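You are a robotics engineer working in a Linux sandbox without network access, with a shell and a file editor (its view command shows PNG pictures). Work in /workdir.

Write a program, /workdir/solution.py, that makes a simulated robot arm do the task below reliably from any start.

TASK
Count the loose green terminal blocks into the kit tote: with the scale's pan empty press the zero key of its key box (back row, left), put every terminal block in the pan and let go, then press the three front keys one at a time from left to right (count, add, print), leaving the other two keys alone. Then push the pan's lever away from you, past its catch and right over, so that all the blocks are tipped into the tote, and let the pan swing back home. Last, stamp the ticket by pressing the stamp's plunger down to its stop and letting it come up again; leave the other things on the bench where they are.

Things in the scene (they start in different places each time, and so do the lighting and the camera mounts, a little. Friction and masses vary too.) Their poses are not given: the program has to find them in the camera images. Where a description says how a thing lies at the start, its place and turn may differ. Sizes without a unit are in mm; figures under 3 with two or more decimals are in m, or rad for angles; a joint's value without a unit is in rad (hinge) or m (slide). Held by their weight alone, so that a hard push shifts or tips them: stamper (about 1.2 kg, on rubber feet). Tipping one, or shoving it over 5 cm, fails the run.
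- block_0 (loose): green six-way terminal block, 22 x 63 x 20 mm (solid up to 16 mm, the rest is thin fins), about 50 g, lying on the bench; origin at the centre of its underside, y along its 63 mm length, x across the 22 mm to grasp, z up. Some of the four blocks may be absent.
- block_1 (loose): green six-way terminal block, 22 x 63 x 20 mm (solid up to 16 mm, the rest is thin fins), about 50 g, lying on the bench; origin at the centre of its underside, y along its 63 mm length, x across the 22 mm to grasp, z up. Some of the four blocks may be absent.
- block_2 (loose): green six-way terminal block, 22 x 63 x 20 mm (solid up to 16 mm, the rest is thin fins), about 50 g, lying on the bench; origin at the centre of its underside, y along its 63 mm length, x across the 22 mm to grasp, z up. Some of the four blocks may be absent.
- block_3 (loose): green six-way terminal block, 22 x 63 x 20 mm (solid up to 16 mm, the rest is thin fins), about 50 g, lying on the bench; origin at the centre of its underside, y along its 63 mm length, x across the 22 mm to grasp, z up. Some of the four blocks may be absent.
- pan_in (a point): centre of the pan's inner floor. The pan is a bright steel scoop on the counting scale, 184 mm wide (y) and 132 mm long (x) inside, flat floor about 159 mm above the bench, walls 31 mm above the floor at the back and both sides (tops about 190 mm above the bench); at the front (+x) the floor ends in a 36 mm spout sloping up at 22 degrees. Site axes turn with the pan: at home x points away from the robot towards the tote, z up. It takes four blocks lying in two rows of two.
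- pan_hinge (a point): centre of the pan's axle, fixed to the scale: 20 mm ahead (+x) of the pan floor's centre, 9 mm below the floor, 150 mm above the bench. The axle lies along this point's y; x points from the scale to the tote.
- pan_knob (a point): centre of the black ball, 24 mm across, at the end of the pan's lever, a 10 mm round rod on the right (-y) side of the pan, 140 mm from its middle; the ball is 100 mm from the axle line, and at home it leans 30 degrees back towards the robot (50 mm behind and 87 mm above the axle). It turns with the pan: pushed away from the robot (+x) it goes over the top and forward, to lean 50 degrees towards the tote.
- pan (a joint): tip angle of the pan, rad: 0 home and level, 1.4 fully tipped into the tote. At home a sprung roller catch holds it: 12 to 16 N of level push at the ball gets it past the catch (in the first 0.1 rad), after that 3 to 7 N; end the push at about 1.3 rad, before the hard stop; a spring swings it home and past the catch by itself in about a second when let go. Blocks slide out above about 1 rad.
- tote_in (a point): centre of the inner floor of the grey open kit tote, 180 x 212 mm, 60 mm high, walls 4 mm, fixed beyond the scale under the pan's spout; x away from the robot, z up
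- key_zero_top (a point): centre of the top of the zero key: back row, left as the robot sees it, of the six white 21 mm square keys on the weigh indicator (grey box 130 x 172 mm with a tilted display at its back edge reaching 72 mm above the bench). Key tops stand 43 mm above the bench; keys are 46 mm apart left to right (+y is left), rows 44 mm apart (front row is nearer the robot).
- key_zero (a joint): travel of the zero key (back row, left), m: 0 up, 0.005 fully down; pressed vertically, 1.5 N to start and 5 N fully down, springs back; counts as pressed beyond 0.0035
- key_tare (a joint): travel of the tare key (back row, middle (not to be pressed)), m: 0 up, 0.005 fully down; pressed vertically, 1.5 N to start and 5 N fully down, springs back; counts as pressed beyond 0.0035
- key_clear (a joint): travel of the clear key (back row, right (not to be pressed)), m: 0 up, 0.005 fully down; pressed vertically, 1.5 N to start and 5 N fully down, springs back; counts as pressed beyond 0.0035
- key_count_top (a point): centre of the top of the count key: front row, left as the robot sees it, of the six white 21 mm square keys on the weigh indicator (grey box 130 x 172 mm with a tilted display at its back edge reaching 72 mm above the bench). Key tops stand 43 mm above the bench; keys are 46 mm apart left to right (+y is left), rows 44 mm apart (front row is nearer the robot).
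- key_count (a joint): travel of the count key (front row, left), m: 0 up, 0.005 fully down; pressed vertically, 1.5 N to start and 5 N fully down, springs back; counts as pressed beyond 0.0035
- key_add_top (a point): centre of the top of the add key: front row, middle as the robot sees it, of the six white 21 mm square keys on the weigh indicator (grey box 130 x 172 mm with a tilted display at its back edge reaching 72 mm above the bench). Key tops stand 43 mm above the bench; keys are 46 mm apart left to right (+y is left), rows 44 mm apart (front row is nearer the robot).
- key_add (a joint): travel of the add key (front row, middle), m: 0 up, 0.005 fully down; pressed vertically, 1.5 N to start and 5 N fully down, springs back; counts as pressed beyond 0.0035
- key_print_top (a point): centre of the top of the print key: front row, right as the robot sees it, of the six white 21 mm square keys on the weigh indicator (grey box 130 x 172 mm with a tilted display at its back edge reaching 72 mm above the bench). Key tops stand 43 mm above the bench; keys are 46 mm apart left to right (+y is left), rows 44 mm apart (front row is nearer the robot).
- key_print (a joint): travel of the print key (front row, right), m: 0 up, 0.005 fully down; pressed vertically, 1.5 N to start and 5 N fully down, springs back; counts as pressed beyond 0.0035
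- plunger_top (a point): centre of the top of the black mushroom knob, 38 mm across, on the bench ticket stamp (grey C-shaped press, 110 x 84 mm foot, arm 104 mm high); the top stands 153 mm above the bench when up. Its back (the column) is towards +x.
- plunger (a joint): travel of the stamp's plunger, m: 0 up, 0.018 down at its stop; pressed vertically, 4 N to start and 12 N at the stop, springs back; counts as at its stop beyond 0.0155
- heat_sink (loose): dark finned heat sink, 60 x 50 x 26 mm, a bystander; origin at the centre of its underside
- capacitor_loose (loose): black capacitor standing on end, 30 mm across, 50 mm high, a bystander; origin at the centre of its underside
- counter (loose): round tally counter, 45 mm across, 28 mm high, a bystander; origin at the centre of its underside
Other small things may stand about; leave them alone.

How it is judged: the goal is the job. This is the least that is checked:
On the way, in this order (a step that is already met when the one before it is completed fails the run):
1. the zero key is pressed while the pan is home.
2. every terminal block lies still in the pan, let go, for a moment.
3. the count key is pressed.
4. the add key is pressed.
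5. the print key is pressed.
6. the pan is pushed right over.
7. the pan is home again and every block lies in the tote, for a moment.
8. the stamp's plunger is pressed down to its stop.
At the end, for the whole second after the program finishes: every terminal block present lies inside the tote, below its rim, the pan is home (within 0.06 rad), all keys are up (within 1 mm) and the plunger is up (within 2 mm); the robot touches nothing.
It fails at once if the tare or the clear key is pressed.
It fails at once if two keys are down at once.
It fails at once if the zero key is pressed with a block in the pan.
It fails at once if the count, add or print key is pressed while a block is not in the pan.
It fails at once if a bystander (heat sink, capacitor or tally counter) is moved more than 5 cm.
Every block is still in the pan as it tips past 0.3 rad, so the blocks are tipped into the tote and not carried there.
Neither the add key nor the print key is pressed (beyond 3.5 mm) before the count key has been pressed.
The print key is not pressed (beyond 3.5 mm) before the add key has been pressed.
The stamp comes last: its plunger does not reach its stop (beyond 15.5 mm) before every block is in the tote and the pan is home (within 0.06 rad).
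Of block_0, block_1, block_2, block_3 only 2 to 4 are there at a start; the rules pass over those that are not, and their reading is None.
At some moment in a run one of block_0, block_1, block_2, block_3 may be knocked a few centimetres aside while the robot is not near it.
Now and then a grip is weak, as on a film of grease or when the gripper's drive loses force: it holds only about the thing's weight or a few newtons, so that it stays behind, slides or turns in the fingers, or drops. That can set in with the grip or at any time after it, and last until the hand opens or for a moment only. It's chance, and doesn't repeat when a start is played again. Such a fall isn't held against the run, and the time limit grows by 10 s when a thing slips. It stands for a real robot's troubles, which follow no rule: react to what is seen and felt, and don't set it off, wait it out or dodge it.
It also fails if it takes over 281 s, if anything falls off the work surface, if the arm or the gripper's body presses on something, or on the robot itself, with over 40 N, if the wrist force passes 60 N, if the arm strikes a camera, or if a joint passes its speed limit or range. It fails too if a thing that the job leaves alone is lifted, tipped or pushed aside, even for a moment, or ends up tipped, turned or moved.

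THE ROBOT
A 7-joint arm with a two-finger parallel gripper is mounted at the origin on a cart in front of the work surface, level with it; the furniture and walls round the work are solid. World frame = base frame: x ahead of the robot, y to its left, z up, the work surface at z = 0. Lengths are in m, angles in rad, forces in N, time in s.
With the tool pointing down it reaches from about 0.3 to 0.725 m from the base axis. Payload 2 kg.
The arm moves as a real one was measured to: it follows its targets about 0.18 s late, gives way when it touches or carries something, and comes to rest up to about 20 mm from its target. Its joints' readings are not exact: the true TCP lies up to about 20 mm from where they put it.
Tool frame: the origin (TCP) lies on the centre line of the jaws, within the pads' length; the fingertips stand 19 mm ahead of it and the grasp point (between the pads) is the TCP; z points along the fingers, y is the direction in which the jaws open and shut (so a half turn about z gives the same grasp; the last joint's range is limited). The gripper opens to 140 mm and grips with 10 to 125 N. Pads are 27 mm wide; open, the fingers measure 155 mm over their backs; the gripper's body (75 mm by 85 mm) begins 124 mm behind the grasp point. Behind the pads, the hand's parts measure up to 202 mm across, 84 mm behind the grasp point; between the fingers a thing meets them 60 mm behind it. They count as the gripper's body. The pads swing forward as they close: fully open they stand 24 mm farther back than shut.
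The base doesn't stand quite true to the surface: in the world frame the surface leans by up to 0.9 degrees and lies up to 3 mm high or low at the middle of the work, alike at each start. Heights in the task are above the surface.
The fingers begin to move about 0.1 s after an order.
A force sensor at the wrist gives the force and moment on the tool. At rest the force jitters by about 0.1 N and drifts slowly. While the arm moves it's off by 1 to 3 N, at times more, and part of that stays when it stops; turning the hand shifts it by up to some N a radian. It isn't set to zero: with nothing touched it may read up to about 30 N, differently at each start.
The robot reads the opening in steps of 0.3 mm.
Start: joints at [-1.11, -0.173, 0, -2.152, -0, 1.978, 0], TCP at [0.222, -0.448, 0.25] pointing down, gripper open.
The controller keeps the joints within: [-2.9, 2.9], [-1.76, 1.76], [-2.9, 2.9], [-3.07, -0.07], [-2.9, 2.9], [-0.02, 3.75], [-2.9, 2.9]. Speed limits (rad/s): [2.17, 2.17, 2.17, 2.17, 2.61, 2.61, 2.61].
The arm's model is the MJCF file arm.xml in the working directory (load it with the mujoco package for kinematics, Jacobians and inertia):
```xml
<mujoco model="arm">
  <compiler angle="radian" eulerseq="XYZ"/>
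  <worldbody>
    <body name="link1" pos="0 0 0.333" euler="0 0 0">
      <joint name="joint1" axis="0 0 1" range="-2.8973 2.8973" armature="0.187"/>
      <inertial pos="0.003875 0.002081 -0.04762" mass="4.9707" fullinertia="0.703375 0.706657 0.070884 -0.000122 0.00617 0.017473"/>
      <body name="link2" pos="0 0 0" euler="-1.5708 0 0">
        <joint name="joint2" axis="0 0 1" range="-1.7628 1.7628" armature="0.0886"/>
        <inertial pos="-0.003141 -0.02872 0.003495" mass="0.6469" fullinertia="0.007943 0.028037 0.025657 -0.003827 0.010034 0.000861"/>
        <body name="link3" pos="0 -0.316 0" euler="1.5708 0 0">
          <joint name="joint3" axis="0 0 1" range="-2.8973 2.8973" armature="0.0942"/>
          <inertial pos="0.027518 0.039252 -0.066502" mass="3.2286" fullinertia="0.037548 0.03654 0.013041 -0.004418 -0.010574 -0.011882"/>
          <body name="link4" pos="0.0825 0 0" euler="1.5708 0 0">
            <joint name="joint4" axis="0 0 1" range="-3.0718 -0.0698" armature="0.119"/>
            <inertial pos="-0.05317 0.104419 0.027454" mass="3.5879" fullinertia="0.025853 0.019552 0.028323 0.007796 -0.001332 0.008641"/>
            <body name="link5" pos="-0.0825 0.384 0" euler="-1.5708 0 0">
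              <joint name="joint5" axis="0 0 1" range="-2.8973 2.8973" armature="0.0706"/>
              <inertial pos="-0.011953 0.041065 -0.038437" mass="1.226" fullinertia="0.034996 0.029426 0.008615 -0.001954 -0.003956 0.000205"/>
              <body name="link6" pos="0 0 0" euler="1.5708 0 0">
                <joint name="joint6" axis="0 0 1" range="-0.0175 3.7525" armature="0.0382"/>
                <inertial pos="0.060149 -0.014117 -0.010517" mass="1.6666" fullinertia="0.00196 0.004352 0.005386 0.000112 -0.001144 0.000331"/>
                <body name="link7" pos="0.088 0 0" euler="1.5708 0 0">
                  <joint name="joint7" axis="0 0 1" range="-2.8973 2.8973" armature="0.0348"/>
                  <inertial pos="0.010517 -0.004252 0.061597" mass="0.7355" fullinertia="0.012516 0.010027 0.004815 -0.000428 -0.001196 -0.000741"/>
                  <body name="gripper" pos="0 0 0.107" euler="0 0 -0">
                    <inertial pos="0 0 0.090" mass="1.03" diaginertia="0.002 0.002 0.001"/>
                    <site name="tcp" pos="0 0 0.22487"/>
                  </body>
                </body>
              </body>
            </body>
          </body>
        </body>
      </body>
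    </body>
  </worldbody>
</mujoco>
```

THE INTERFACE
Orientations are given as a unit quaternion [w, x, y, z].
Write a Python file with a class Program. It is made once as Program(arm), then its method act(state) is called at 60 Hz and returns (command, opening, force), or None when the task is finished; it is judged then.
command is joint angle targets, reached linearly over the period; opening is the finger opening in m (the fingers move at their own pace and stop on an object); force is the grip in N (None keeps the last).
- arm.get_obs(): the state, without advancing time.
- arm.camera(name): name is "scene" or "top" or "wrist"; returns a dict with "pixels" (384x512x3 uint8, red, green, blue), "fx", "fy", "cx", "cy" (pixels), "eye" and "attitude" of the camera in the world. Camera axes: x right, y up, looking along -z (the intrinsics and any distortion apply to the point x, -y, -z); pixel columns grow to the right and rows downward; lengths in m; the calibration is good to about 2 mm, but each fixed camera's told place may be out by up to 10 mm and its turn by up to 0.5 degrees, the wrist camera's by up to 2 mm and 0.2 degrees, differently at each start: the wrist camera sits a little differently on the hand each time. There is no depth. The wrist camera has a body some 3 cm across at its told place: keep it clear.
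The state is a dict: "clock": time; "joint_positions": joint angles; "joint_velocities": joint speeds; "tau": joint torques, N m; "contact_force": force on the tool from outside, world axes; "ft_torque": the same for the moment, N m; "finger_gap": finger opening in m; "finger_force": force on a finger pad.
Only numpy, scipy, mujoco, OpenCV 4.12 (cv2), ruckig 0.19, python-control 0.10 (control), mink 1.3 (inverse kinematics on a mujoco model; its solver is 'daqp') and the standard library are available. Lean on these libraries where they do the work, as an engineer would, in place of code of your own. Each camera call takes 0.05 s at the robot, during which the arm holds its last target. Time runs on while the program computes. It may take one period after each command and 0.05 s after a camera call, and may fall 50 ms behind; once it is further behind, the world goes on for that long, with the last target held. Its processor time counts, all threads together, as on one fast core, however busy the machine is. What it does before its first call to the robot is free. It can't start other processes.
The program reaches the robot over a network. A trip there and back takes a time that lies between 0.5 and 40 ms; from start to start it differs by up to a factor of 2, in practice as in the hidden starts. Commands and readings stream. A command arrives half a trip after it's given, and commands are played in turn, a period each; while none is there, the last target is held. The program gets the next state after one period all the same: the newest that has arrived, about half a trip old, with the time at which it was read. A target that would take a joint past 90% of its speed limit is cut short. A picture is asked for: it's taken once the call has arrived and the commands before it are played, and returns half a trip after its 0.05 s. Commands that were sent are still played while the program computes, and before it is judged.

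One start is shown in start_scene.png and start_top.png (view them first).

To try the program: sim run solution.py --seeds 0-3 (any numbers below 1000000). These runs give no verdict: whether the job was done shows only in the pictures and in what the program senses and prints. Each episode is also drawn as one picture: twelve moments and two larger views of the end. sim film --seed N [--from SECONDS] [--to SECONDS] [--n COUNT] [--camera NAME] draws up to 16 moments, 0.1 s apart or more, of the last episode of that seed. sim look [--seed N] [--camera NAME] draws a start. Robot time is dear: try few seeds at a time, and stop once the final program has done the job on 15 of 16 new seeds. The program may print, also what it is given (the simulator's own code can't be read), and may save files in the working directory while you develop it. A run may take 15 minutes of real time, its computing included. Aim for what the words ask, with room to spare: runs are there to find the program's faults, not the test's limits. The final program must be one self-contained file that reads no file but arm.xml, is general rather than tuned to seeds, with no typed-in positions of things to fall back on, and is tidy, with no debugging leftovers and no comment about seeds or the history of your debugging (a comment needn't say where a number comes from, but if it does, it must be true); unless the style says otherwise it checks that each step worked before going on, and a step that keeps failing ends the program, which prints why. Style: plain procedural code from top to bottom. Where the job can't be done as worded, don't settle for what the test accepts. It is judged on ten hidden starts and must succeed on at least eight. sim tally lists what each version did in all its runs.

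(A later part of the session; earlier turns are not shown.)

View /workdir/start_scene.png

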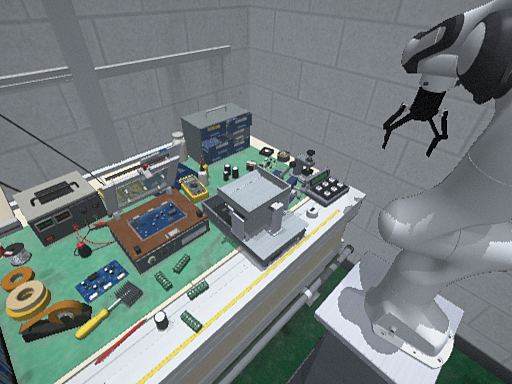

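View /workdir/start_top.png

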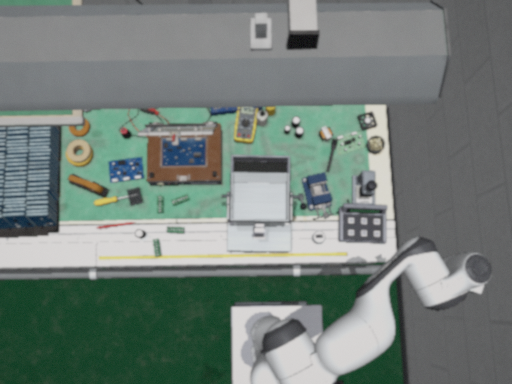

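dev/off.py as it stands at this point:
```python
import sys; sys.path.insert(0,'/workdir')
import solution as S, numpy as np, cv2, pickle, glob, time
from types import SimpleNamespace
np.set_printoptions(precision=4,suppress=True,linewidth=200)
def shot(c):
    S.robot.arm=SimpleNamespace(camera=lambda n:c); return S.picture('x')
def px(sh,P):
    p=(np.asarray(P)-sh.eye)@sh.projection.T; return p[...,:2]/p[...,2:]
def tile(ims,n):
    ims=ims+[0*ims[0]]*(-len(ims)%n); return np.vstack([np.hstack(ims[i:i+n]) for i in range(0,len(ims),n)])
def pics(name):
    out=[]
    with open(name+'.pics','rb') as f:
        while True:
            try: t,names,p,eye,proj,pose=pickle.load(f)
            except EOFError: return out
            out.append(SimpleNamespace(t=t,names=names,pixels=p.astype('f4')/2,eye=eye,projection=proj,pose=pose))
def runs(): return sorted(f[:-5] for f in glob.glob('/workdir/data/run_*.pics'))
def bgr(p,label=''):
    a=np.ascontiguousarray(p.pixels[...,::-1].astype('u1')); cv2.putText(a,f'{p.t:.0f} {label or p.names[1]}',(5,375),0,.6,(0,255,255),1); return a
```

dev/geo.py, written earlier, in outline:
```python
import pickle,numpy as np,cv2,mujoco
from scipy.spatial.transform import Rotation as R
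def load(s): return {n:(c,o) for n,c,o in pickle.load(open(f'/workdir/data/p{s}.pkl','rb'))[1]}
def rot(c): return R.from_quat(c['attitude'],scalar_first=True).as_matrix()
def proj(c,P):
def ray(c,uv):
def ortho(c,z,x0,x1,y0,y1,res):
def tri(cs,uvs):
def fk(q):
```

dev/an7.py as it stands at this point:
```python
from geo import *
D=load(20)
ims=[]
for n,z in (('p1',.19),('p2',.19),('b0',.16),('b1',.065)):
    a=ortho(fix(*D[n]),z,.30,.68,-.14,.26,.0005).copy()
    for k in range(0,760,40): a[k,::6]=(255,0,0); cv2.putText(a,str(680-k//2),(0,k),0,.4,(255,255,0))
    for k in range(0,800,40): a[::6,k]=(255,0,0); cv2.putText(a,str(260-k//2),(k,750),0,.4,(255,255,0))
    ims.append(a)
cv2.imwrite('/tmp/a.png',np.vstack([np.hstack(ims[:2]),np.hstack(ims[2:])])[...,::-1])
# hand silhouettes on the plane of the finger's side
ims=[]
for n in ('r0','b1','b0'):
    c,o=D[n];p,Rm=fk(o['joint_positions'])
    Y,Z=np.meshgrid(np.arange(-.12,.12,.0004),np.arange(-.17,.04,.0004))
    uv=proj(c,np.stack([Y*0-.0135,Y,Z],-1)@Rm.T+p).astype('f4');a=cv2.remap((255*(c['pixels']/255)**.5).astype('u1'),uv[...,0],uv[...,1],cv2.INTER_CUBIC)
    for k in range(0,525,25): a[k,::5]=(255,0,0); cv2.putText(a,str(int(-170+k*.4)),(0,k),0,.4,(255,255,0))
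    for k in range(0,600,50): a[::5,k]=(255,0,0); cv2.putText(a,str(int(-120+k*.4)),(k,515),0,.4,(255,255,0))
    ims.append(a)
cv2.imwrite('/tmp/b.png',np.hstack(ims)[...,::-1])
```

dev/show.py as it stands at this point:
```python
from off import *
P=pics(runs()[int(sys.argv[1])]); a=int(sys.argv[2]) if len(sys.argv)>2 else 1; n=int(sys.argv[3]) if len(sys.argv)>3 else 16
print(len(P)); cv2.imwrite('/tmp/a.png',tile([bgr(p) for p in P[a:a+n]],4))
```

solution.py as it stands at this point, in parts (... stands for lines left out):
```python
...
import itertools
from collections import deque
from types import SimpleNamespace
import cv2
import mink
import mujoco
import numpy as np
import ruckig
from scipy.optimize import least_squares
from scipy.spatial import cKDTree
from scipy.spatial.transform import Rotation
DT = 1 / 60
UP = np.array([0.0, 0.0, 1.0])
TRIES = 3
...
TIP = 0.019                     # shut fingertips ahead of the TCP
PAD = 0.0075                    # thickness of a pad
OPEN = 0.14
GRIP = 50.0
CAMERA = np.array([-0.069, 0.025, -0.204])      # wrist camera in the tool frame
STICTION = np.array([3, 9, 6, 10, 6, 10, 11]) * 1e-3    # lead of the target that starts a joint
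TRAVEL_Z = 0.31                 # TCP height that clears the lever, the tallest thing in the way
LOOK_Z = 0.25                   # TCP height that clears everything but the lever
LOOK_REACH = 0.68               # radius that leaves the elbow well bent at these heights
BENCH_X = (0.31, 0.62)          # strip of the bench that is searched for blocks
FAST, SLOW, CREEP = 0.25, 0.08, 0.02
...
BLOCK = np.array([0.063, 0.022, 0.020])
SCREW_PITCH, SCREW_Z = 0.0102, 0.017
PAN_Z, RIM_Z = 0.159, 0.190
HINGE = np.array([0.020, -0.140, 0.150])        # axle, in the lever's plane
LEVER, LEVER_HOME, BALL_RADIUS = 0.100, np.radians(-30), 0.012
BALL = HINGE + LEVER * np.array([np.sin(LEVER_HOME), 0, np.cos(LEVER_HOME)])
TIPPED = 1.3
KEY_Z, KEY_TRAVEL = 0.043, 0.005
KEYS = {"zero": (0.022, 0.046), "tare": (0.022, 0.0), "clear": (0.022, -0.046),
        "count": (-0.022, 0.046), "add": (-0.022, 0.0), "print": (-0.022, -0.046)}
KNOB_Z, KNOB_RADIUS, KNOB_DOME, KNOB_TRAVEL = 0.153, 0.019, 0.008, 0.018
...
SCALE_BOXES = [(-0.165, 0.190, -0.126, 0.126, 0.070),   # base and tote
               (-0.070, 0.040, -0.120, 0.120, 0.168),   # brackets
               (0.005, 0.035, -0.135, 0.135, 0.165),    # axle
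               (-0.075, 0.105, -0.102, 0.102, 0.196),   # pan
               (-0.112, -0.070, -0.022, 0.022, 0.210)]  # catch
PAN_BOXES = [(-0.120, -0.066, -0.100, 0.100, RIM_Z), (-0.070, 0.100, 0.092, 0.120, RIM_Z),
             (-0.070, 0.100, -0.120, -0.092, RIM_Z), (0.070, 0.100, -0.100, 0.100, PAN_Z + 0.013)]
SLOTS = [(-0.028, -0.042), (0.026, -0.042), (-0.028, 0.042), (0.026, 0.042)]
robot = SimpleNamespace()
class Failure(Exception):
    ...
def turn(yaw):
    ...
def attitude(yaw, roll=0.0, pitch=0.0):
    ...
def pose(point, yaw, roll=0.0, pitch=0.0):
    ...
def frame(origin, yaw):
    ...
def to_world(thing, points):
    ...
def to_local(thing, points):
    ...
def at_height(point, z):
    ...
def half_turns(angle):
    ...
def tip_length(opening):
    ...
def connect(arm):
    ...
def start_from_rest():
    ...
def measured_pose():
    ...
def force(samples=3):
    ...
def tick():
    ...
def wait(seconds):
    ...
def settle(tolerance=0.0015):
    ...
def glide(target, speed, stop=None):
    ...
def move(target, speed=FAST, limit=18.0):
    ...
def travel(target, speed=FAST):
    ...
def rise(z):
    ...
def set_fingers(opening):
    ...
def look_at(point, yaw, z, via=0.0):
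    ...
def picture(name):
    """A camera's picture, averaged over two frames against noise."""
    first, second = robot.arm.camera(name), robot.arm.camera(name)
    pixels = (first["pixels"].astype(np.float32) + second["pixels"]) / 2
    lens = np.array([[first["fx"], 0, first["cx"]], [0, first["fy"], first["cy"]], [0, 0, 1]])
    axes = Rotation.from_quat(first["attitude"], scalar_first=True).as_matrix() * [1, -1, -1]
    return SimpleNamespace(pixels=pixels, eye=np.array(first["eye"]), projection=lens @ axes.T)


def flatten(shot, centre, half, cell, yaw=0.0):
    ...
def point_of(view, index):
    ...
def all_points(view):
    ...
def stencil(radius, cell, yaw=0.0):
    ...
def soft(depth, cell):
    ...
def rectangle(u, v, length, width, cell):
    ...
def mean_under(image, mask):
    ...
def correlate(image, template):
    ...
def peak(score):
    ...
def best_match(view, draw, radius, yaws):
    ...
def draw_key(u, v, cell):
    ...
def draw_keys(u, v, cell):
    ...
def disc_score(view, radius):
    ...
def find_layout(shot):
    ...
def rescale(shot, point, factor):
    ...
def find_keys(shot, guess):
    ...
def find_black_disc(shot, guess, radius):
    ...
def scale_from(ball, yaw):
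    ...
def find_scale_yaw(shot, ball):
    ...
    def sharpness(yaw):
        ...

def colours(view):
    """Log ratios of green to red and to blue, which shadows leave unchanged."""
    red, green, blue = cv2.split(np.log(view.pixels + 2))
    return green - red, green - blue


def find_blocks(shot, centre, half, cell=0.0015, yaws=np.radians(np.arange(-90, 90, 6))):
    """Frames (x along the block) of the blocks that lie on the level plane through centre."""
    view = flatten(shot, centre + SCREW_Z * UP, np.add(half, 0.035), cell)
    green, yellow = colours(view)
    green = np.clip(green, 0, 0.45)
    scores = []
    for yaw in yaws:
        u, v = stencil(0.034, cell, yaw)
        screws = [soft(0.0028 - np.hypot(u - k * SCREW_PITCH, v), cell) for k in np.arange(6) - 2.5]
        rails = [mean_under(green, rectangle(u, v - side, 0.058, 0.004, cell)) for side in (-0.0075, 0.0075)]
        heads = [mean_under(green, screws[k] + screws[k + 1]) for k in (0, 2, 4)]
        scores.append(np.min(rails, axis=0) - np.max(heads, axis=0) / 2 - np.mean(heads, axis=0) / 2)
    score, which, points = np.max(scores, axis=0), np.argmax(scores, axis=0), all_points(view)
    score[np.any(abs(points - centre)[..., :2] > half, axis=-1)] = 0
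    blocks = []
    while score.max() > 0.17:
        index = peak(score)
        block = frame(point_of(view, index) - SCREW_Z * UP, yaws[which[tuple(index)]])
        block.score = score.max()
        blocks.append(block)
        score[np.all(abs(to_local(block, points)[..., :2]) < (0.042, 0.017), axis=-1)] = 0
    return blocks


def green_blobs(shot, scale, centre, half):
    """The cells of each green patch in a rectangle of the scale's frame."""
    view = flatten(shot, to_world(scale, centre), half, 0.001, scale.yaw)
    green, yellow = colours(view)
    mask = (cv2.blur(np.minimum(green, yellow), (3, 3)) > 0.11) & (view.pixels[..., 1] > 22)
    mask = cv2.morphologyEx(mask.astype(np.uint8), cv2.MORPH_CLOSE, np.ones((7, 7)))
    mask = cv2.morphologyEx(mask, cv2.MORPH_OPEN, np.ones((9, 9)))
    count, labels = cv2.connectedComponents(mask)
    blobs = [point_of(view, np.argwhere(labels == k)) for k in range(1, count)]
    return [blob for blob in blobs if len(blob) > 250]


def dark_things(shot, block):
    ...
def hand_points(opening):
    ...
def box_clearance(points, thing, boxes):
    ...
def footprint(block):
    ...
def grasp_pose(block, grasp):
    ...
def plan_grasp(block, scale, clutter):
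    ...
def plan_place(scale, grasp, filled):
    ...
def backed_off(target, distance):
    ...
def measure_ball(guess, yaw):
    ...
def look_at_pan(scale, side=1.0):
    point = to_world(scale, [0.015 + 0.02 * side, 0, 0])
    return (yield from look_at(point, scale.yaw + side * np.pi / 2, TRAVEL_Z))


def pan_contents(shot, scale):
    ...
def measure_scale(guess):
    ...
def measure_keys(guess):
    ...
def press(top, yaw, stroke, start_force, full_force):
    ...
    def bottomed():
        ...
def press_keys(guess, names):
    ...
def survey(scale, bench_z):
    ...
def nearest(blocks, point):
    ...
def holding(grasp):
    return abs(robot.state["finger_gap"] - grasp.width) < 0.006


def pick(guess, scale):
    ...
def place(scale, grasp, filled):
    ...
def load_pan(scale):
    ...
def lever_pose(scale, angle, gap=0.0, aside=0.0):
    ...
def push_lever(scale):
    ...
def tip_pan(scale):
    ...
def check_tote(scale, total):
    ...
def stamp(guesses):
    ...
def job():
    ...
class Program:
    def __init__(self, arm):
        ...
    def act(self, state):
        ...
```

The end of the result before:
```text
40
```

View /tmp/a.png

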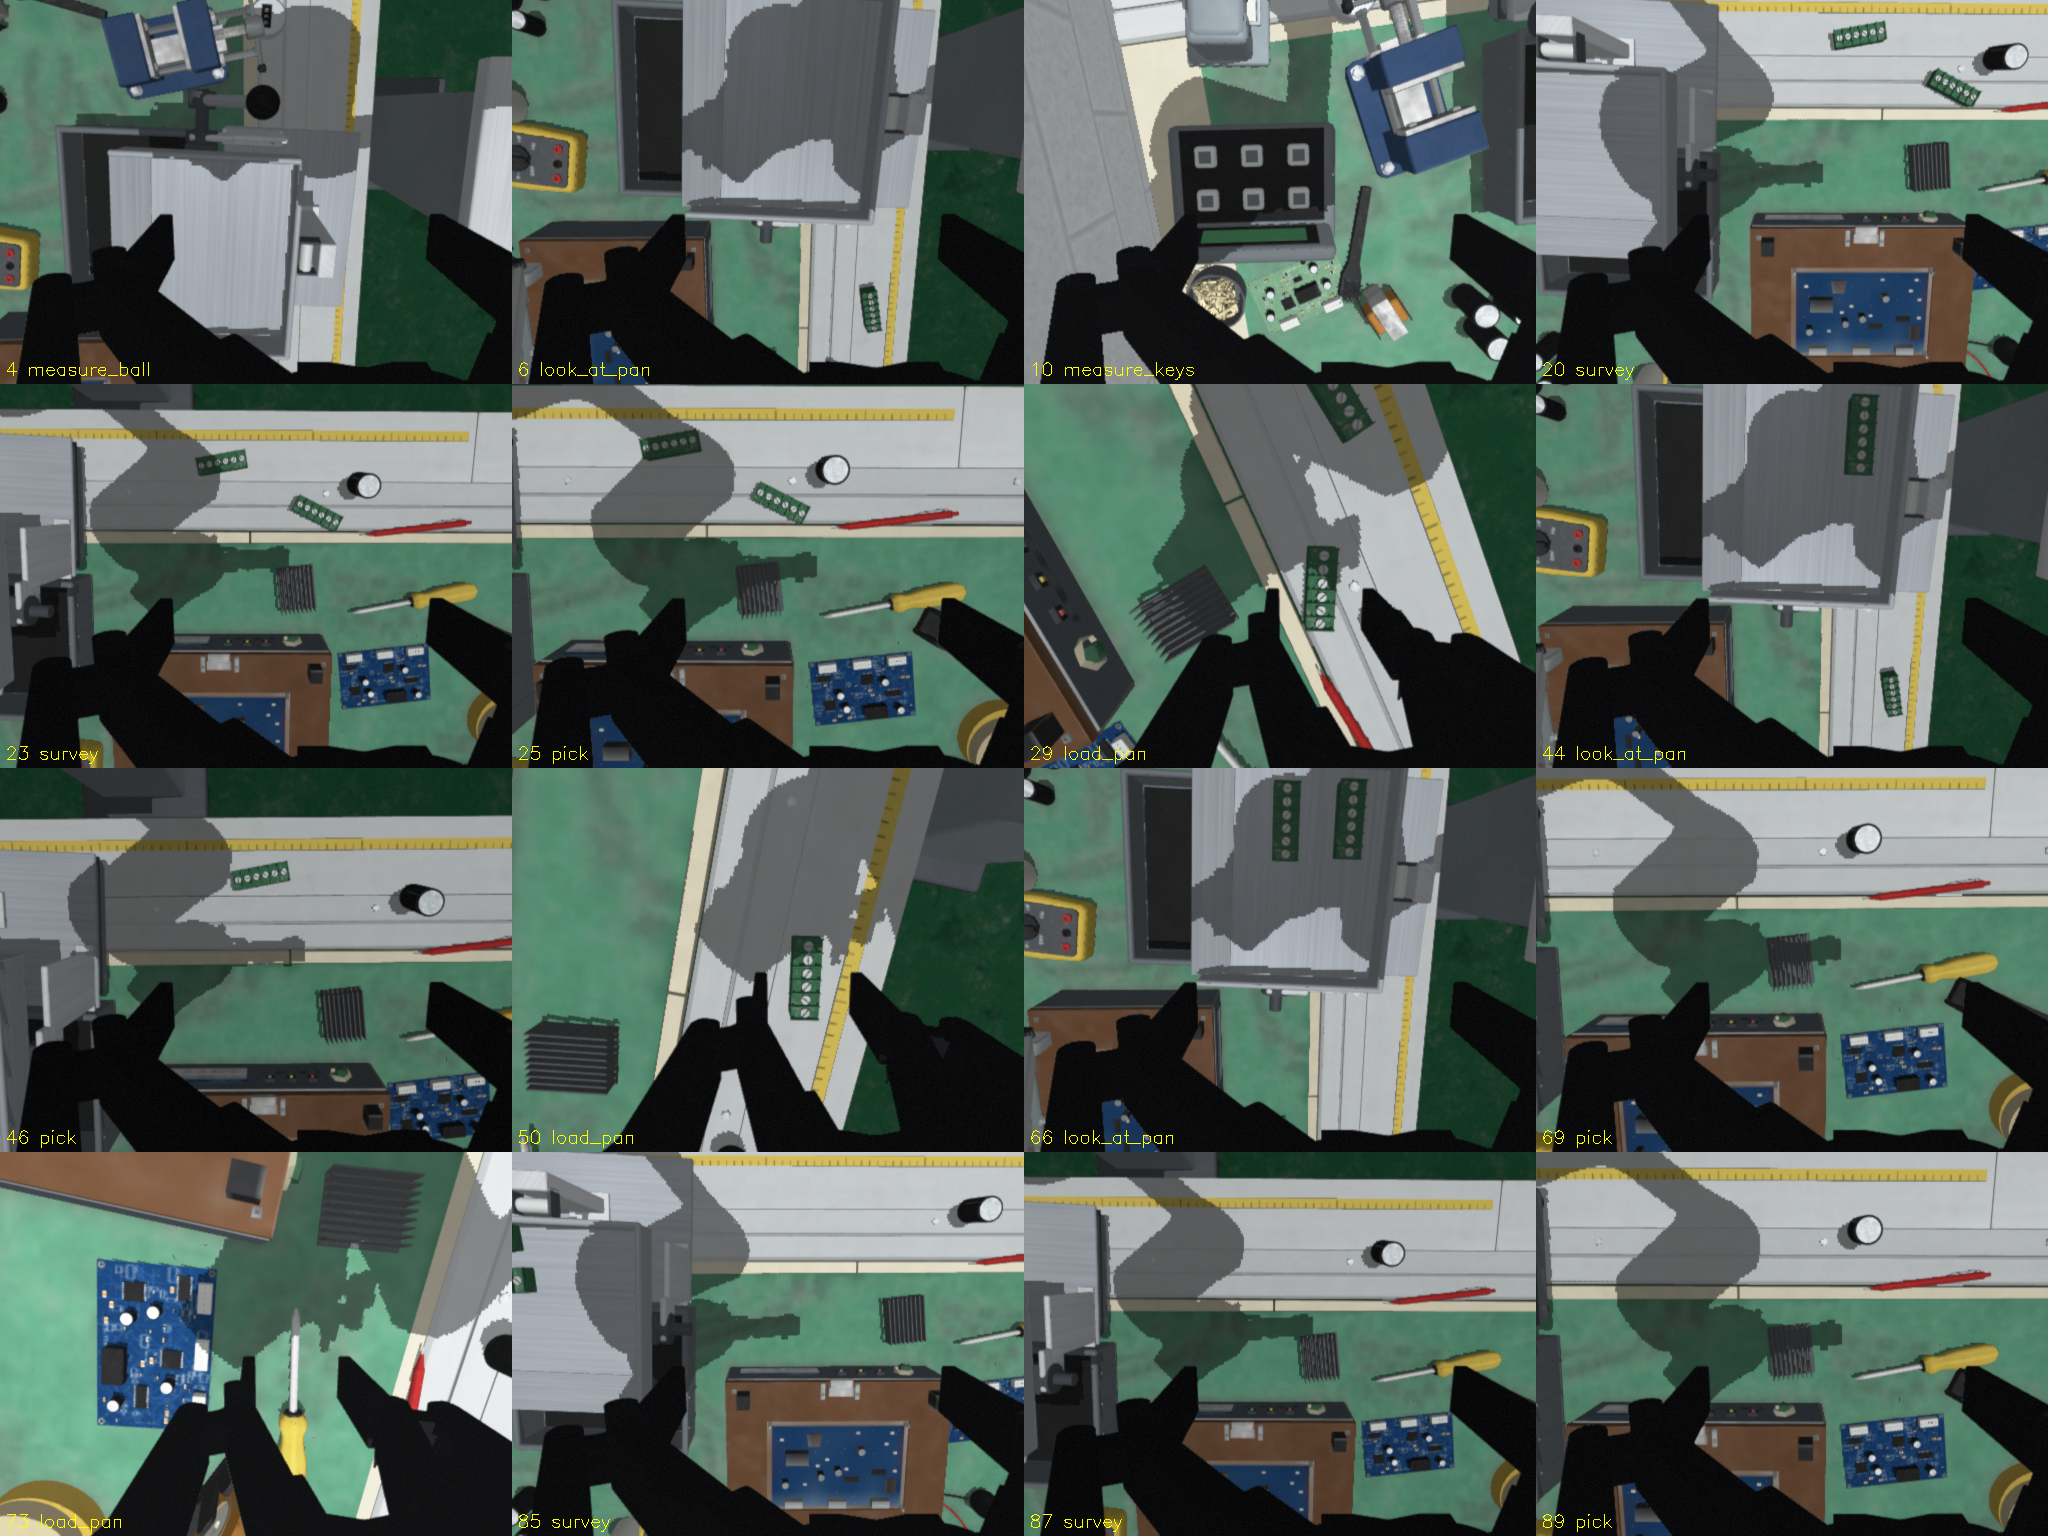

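```bash
cd /workdir && cat > dev/plot.py <<'E'
from off import *
import matplotlib; matplotlib.use('Agg'); import matplotlib.pyplot as plt
L=np.load(runs()[int(sys.argv[1])]+'.npy'); W=[tuple(map(float,w.split(','))) for w in sys.argv[2:]]
fig,ax=plt.subplots(4,len(W),figsize=(20,12),squeeze=False)
for k,(a,b) in enumerate(W):
    i=np.where((L[:,0]>a)&(L[:,0]<b))[0]; t=L[i,0]
    ax[0,k].plot(t,L[i,9]*1e3,t,L[i,3]*1e3); ax[1,k].plot(t,(L[i,7:10]-L[i-7,1:4])*1e3); ax[2,k].plot(t,L[i,13:16]-L[i[0],13:16]); ax[3,k].plot(t,L[i,16]*1e3); ax[3,k].plot(t,(L[i,10:13]-L[i-7,4:7])*1e3)
    for x in ax[:,k]: x.grid()
plt.tight_layout();plt.savefig('/tmp/b.png',dpi=80)
E
python dev/plot.py -1 0.2,27 13,16 28,34 37,42
python - <<'E'
s=open('/workdir/solution.py').read()
a=s.index('def find_blocks'); b=s.index('def green_blobs')
s=s[:a]+'''def upright_score(green, u, v, cell):
    """How well a row of six grey screw heads, set in green, fits; a block scores about 1."""
    def spots(places, length):
        return sum(rectangle(u - k * SCREW_PITCH, v, length, 0.004, cell) for k in places)
    heads = [mean_under(green, spots(places, 0.004)) for places in ((-2.5, -1.5, -0.5), (0.5, 1.5, 2.5))]
    fins = mean_under(green, spots((-2, -1, 0, 1, 2), 0.003))
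    rails = [mean_under(green, rectangle(u, v - side, 0.058, 0.004, cell)) for side in (-0.0075, 0.0075)]
    return np.minimum((np.minimum(*rails) - np.maximum(*heads)) / 0.33, (fins - np.maximum(*heads)) / 0.14)


def overturned_score(hue, u, v, cell):
    """How well a plain patch of a block's size and hue fits; a block scores about 1."""
    halves = [mean_under(hue, rectangle(u - end, v, 0.031, 0.020, cell)) for end in (-0.0155, 0.0155)]
    flanks = [mean_under(hue, rectangle(u, v - side, 0.060, 0.006, cell)) for side in (-0.016, 0.016)]
    ends = mean_under(hue, rectangle(abs(u) - 0.037, v, 0.006, 0.020, cell))
    return np.minimum(*halves) + np.mean(halves, axis=0) - 1 - (flanks[0] + flanks[1] + ends) / 3


def find_blocks(shot, centre, half, cell=0.002, yaws=np.radians(np.arange(-90, 90, 6))):
    """Frames (x along the block) of the blocks that lie on the level plane through centre."""
    view = flatten(shot, centre + SCREW_Z * UP, np.add(half, 0.04), cell)
    green, yellow = colours(view)
    # The blocks' green is a little yellower than the mat's.
    hue = np.clip((yellow / np.maximum(green, 0.1) - 0.58) / 0.14, 0, 1) * (green > 0.18) * (view.pixels[..., 1] > 25)
    green = np.clip(green, 0, 0.45)
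    scores = []
    for yaw in yaws:
        u, v = stencil(0.042, cell, yaw)
        scores.append(np.maximum(upright_score(green, u, v, cell), 0.9 * overturned_score(hue, u, v, cell)))
    score, which, points = np.max(scores, axis=0), np.argmax(scores, axis=0), all_points(view)
    score[np.any(abs(points - centre)[..., :2] > half, axis=-1)] = 0
    blocks = []
    while score.max() > THR:
        index = peak(score)
        block = frame(point_of(view, index) - SCREW_Z * UP, yaws[which[tuple(index)]])
        block.score = score.max()
        blocks.append(block)
        score[np.all(abs(to_local(block, points)[..., :2]) < (0.05, 0.017), axis=-1)] = 0
    return blocks


'''+s[b:]
s=s.replace('TRIES = 3\n','TRIES = 3\nTHR = 0.45\n')
s=s.replace('''    """A camera's picture, averaged over two frames against noise."""
    first, second = robot.arm.camera(name), robot.arm.camera(name)
    pixels = (first["pixels"].astype(np.float32) + second["pixels"]) / 2
    lens = np.array([[first["fx"], 0, first["cx"]], [0, first["fy"], first["cy"]], [0, 0, 1]])
    axes = Rotation.from_quat(first["attitude"], scalar_first=True).as_matrix() * [1, -1, -1]
    return SimpleNamespace(pixels=pixels, eye=np.array(first["eye"]), projection=lens @ axes.T)
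''','''    camera = robot.arm.camera(name)
    lens = np.array([[camera["fx"], 0, camera["cx"]], [0, camera["fy"], camera["cy"]], [0, 0, 1]])
    axes = Rotation.from_quat(camera["attitude"], scalar_first=True).as_matrix() * [1, -1, -1]
    return SimpleNamespace(pixels=camera["pixels"].astype(np.float32), eye=np.array(camera["eye"]),
                           projection=lens @ axes.T)
''')
s=s.replace("[0.015 + 0.02 * side, 0, 0]","[0.015 + 0.005 * side, -0.025 * side, 0]")
s=s.replace('''abs(robot.state["finger_gap"] - grasp.width) < 0.006''','''-0.011 < robot.state["finger_gap"] - grasp.width < 0.005''')
open('/workdir/solution.py','w').write(s)
E
cat > dev/t_b.py <<'E'
from off import *
from geo import load
S.THR=0.05
shots=[shot(load(s)[n][0]) for s in (20,9) for n in ('b0','b1')]+[p for p in pics(runs()[0]) if p.names[1] in('survey','pick')][:6]
ims=[]
for sh in shots:
    t=time.time();B=S.find_blocks(sh,np.array([.465,.36,0.008]),(.155,.21));t=time.time()-t
    m=np.zeros((384,512),'u1')
    for b in B:
        if b.score>.45:
            for k in np.arange(6)-2.5:
                p=px(sh,S.to_world(b,[[k*.0102,0,.017],[k*.0102,.005,.017]]));cv2.circle(m,tuple(p[0].round().astype(int)),int(np.ceil(np.linalg.norm(p[1]-p[0]))),1,-1)
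    s2=SimpleNamespace(**vars(sh));s2.pixels=cv2.inpaint(sh.pixels.astype('u1'),m,2,cv2.INPAINT_NS).astype('f4');s2.t=0
    B2=S.find_blocks(s2,np.array([.465,.36,0.008]),(.155,.21))
    print(round(t,2),[round(float(b.score),2) for b in B],[round(float(b.score),2) for b in B2])
    a=bgr(s2,'x')
    for b in B2:
        P=px(sh,S.to_world(b,np.array([[1,1,0],[1,-1,0],[-1,-1,0],[-1,1,0]])*S.BLOCK/2+[0,0,.017])).round().astype(int);cv2.polylines(a,[P],True,(0,0,255));cv2.putText(a,f'{b.score:.2f}',tuple(P[0]),0,.5,(255,0,255))
    ims.append(a)
cv2.imwrite('/tmp/a.png',tile(ims,4))
E
python dev/t_b.py
```

View /tmp/a.png

View /tmp/b.png

```text
1.56 [1.19, 1.07, 0.9, 0.9, 0.24, 0.2, 0.2, 0.19, 0.17, 0.16, 0.12, 0.12, 0.12, 0.12, 0.12, 0.12, 0.12, 0.11, 0.11, 0.11, 0.1, 0.09, 0.09, 0.08, 0.08, 0.08, 0.08, 0.08, 0.08, 0.08, 0.07, 0.07, 0.07, 0.07, 0.07, 0.07, 0.06, 0.06, 0.06, 0.06, 0.06, 0.06, 0.06, 0.05, 0.05, 0.05] [0.49, 0.2, 0.17, 0.16, 0.13, 0.12, 0.12, 0.12, 0.12, 0.11, 0.1, 0.09, 0.09, 0.08, 0.08, 0.08, 0.08, 0.07, 0.07, 0.07, 0.07, 0.06, 0.06, 0.05, 0.05, 0.05, 0.05]
1.58 [1.13, 0.95, 0.91, 0.23, 0.16, 0.16, 0.14, 0.14, 0.13, 0.13, 0.13, 0.13, 0.12, 0.12, 0.11, 0.11, 0.11, 0.11, 0.1, 0.09, 0.09, 0.09, 0.09, 0.08, 0.08, 0.08, 0.08, 0.08, 0.07, 0.07, 0.06, 0.06, 0.06, 0.06, 0.06, 0.06, 0.05, 0.05, 0.05] [0.35, 0.18, 0.16, 0.16, 0.16, 0.14, 0.13, 0.12, 0.11, 0.11, 0.11, 0.1, 0.09, 0.09, 0.09, 0.08, 0.08, 0.08, 0.08, 0.08, 0.08, 0.08, 0.07, 0.06, 0.06, 0.06, 0.06, 0.06, 0.05, 0.05, 0.05]
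1.08 [1.13, 0.76, 0.21, 0.17, 0.16, 0.13, 0.13, 0.13, 0.12, 0.12, 0.1, 0.1, 0.08, 0.08, 0.08, 0.08, 0.07, 0.07, 0.07, 0.06, 0.06, 0.06, 0.06, 0.05, 0.05, 0.05, 0.05, 0.05] [0.4, 0.21, 0.17, 0.13, 0.13, 0.12, 0.11, 0.1, 0.09, 0.09, 0.08, 0.08, 0.08, 0.08, 0.07, 0.07, 0.07, 0.06, 0.06, 0.06, 0.05, 0.05, 0.05]
1.57 [0.75, 0.65, 0.21, 0.2, 0.19, 0.19, 0.18, 0.16, 0.16, 0.16, 0.15, 0.14, 0.13, 0.12, 0.11, 0.11, 0.11, 0.11, 0.1, 0.1, 0.1, 0.09, 0.09, 0.08, 0.08, 0.07, 0.07, 0.06, 0.05] [0.47, 0.45, 0.21, 0.2, 0.19, 0.19, 0.19, 0.16, 0.16, 0.16, 0.15, 0.14, 0.12, 0.12, 0.11, 0.11, 0.11, 0.1, 0.1, 0.09, 0.09, 0.09, 0.08, 0.08, 0.08, 0.07, 0.06]
1.59 [1.08, 1.07, 0.23, 0.19, 0.18, 0.17, 0.15, 0.15, 0.12, 0.12, 0.12, 0.11, 0.1, 0.1, 0.1, 0.09, 0.09, 0.09, 0.08, 0.08, 0.08, 0.08, 0.08, 0.08, 0.08, 0.08, 0.07, 0.07, 0.06, 0.06, 0.06, 0.06, 0.06, 0.06, 0.05] [0.23, 0.18, 0.15, 0.15, 0.15, 0.12, 0.12, 0.11, 0.11, 0.11, 0.1, 0.09, 0.09, 0.09, 0.08, 0.08, 0.08, 0.08, 0.08, 0.07, 0.06, 0.06, 0.06, 0.06, 0.06, 0.06, 0.06, 0.05, 0.05, 0.05]
1.14 [1.12, 1.09, 0.2, 0.19, 0.19, 0.18, 0.17, 0.16, 0.14, 0.13, 0.12, 0.12, 0.12, 0.11, 0.11, 0.11, 0.1, 0.1, 0.1, 0.09, 0.09, 0.09, 0.08, 0.08, 0.08, 0.08, 0.08, 0.08, 0.07, 0.07, 0.07, 0.06, 0.06, 0.06, 0.06, 0.05, 0.05, 0.05] [0.2, 0.19, 0.19, 0.18, 0.16, 0.14, 0.12, 0.12, 0.12, 0.11, 0.11, 0.1, 0.1, 0.09, 0.09, 0.09, 0.08, 0.08, 0.08, 0.08, 0.08, 0.08, 0.08, 0.07, 0.07, 0.07, 0.06, 0.05, 0.05]
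1.42 [1.11, 1.09, 0.22, 0.2, 0.18, 0.17, 0.17, 0.15, 0.14, 0.13, 0.13, 0.12, 0.1, 0.1, 0.1, 0.1, 0.1, 0.1, 0.09, 0.09, 0.09, 0.09, 0.09, 0.09, 0.08, 0.08, 0.08, 0.08, 0.08, 0.07, 0.07, 0.07, 0.07, 0.07, 0.07, 0.07, 0.07, 0.06, 0.06, 0.06, 0.06, 0.06, 0.06, 0.06, 0.05, 0.05] [0.24, 0.22, 0.21, 0.2, 0.16, 0.15, 0.12, 0.12, 0.11, 0.11, 0.11, 0.1, 0.1, 0.1, 0.1, 0.1, 0.09, 0.09, 0.09, 0.09, 0.09, 0.09, 0.08, 0.08, 0.08, 0.07, 0.07, 0.07, 0.07, 0.07, 0.07, 0.07, 0.06, 0.06, 0.06, 0.06, 0.06, 0.06, 0.06, 0.05, 0.05]
1.56 [1.07, 0.3, 0.21, 0.19, 0.16, 0.15, 0.14, 0.14, 0.14, 0.13, 0.13, 0.13, 0.13, 0.12, 0.11, 0.1, 0.1, 0.09, 0.09, 0.09, 0.08, 0.08, 0.08, 0.08, 0.08, 0.07, 0.06, 0.06, 0.06, 0.06, 0.06, 0.05, 0.05] [0.25, 0.21, 0.16, 0.16, 0.13, 0.13, 0.13, 0.13, 0.13, 0.11, 0.1, 0.1, 0.09, 0.09, 0.09, 0.09, 0.09, 0.08, 0.08, 0.07, 0.06, 0.06, 0.06, 0.05, 0.05, 0.05, 0.05]
1.58 [0.19, 0.17, 0.15, 0.15, 0.13, 0.12, 0.11, 0.11, 0.11, 0.1, 0.1, 0.1, 0.1, 0.1, 0.09, 0.09, 0.08, 0.08, 0.08, 0.07, 0.07, 0.06, 0.06, 0.06, 0.05, 0.05, 0.05, 0.05, 0.05] [0.19, 0.17, 0.15, 0.14, 0.13, 0.13, 0.11, 0.1, 0.1, 0.1, 0.1, 0.1, 0.1, 0.09, 0.09, 0.09, 0.08, 0.08, 0.07, 0.07, 0.07, 0.06, 0.06, 0.05, 0.05, 0.05, 0.05, 0.05, 0.05]
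1.52 [0.23, 0.14, 0.13, 0.12, 0.12, 0.11, 0.1, 0.1, 0.1, 0.09, 0.09, 0.09, 0.09, 0.08, 0.07, 0.07, 0.07, 0.07, 0.06, 0.06, 0.06, 0.05] [0.23, 0.14, 0.13, 0.12, 0.12, 0.11, 0.1, 0.1, 0.1, 0.1, 0.1, 0.09, 0.09, 0.08, 0.07, 0.07, 0.07, 0.06, 0.06, 0.06, 0.06, 0.05]
```

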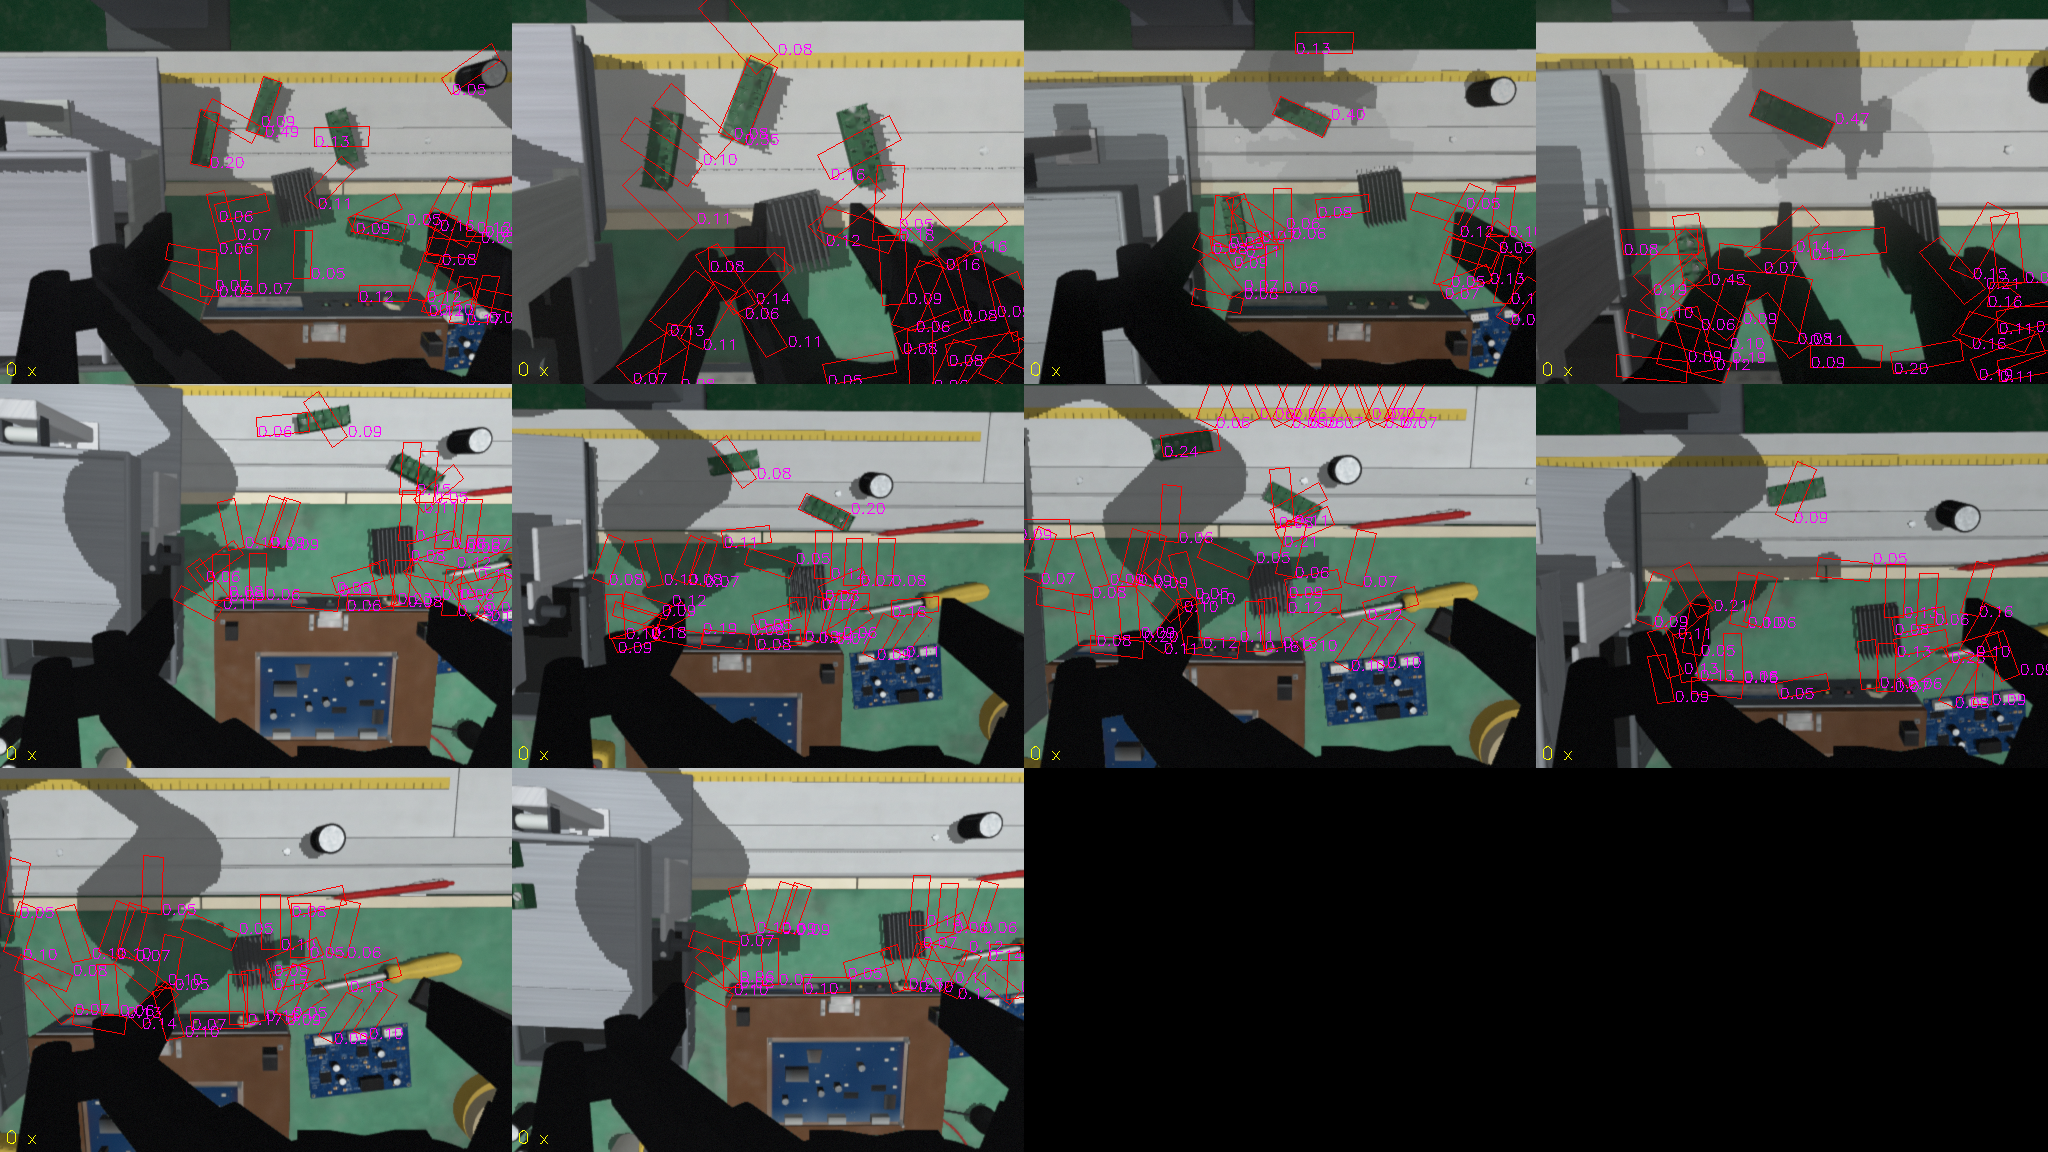

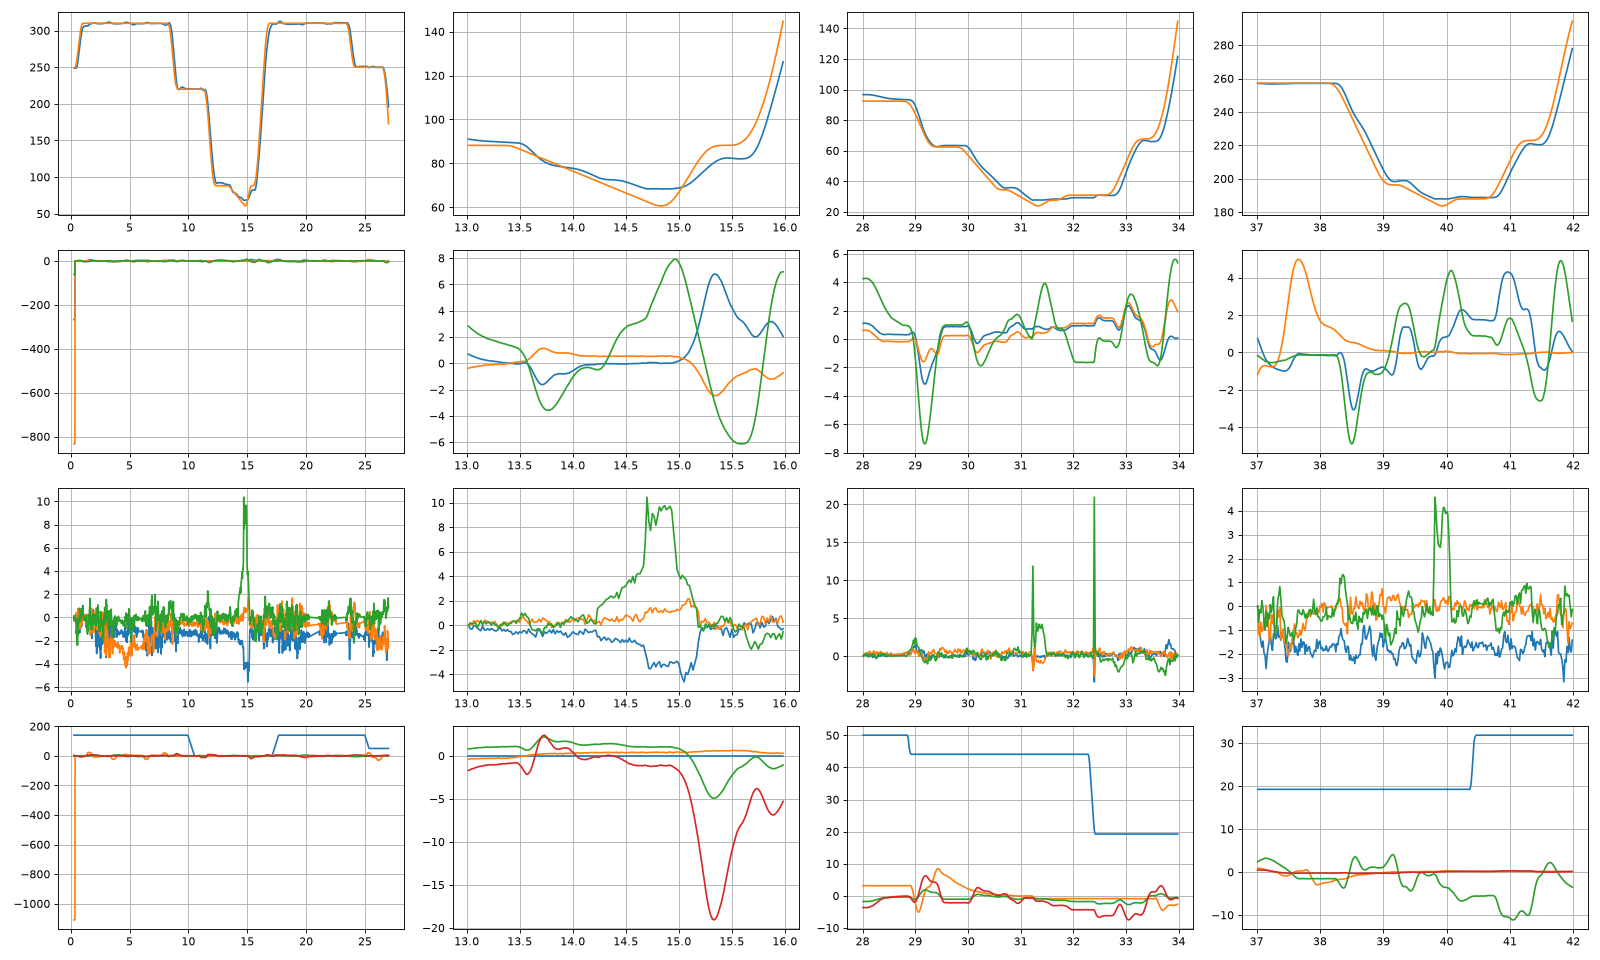

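```bash
cd /workdir && cat > dev/t_c.py <<'E'
from off import *
from geo import load
import matplotlib; matplotlib.use('Agg'); import matplotlib.pyplot as plt
shots=[shot(load(s)[n][0]) for s in (20,9) for n in ('b0','b2')]+[p for p in pics(runs()[0]) if p.names[1] in('survey','pick')][1:3]
fig,ax=plt.subplots(2,3,figsize=(18,11))
for sh,a in zip(shots,ax.ravel()):
    B=S.find_blocks(sh,np.array([.465,.36,0.008]),(.155,.21))
    v=S.flatten(sh,np.array([.465,.36,0.02]),(.13,.19),.001);g,y=S.colours(v);P=S.all_points(v)
    ins=np.zeros(g.shape,bool);near=ins.copy()
    for b in B:
        l=abs(S.to_local(b,P));ins|=(l[...,0]<.03)&(l[...,1]>.0055)&(l[...,1]<.0095);near|=(l[...,0]<.04)&(l[...,1]<.02)
    ok=(v.pixels[...,1]>30)
    w=(v.pixels[...,1]>np.percentile(v.pixels[...,1],85));print(np.median(g[w]),np.median(y[w]),np.median(v.pixels[w],0),np.median(v.pixels[ins],0))
    a.plot(g[ok&~near][::5],y[ok&~near][::5],'.',ms=1);a.plot(g[ins],y[ins],'r.',ms=1.5);a.set_xlim(-.1,.8);a.set_ylim(-.1,.6);a.grid()
plt.tight_layout();plt.savefig('/tmp/b.png',dpi=80)
E
python dev/t_c.py
```

View /tmp/b.png

```text
0.011151791 0.011128426 [176.7188 178.5898 176.5381] [55.7529 88.125  65.752 ]
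0.0118198395 0.009847641 [203.0859 205.375  203.1914] [60.7744 98.8779 73.1426]
0.008269787 0.008486748 [174.959  176.5625 174.6992] [60.7632 91.0664 69.9189]
0.008330345 0.0075416565 [202.0625 203.5781 201.5625] [63.3135 87.3008 70.6045]
0.021291733 -0.00549078 [181.792  185.8848 186.1992] [52.1294 92.3882 66.9482]
0.022488594 -0.0053579807 [187.3906 191.0667 191.8223] [45.7266 76.4546 56.1689]
```

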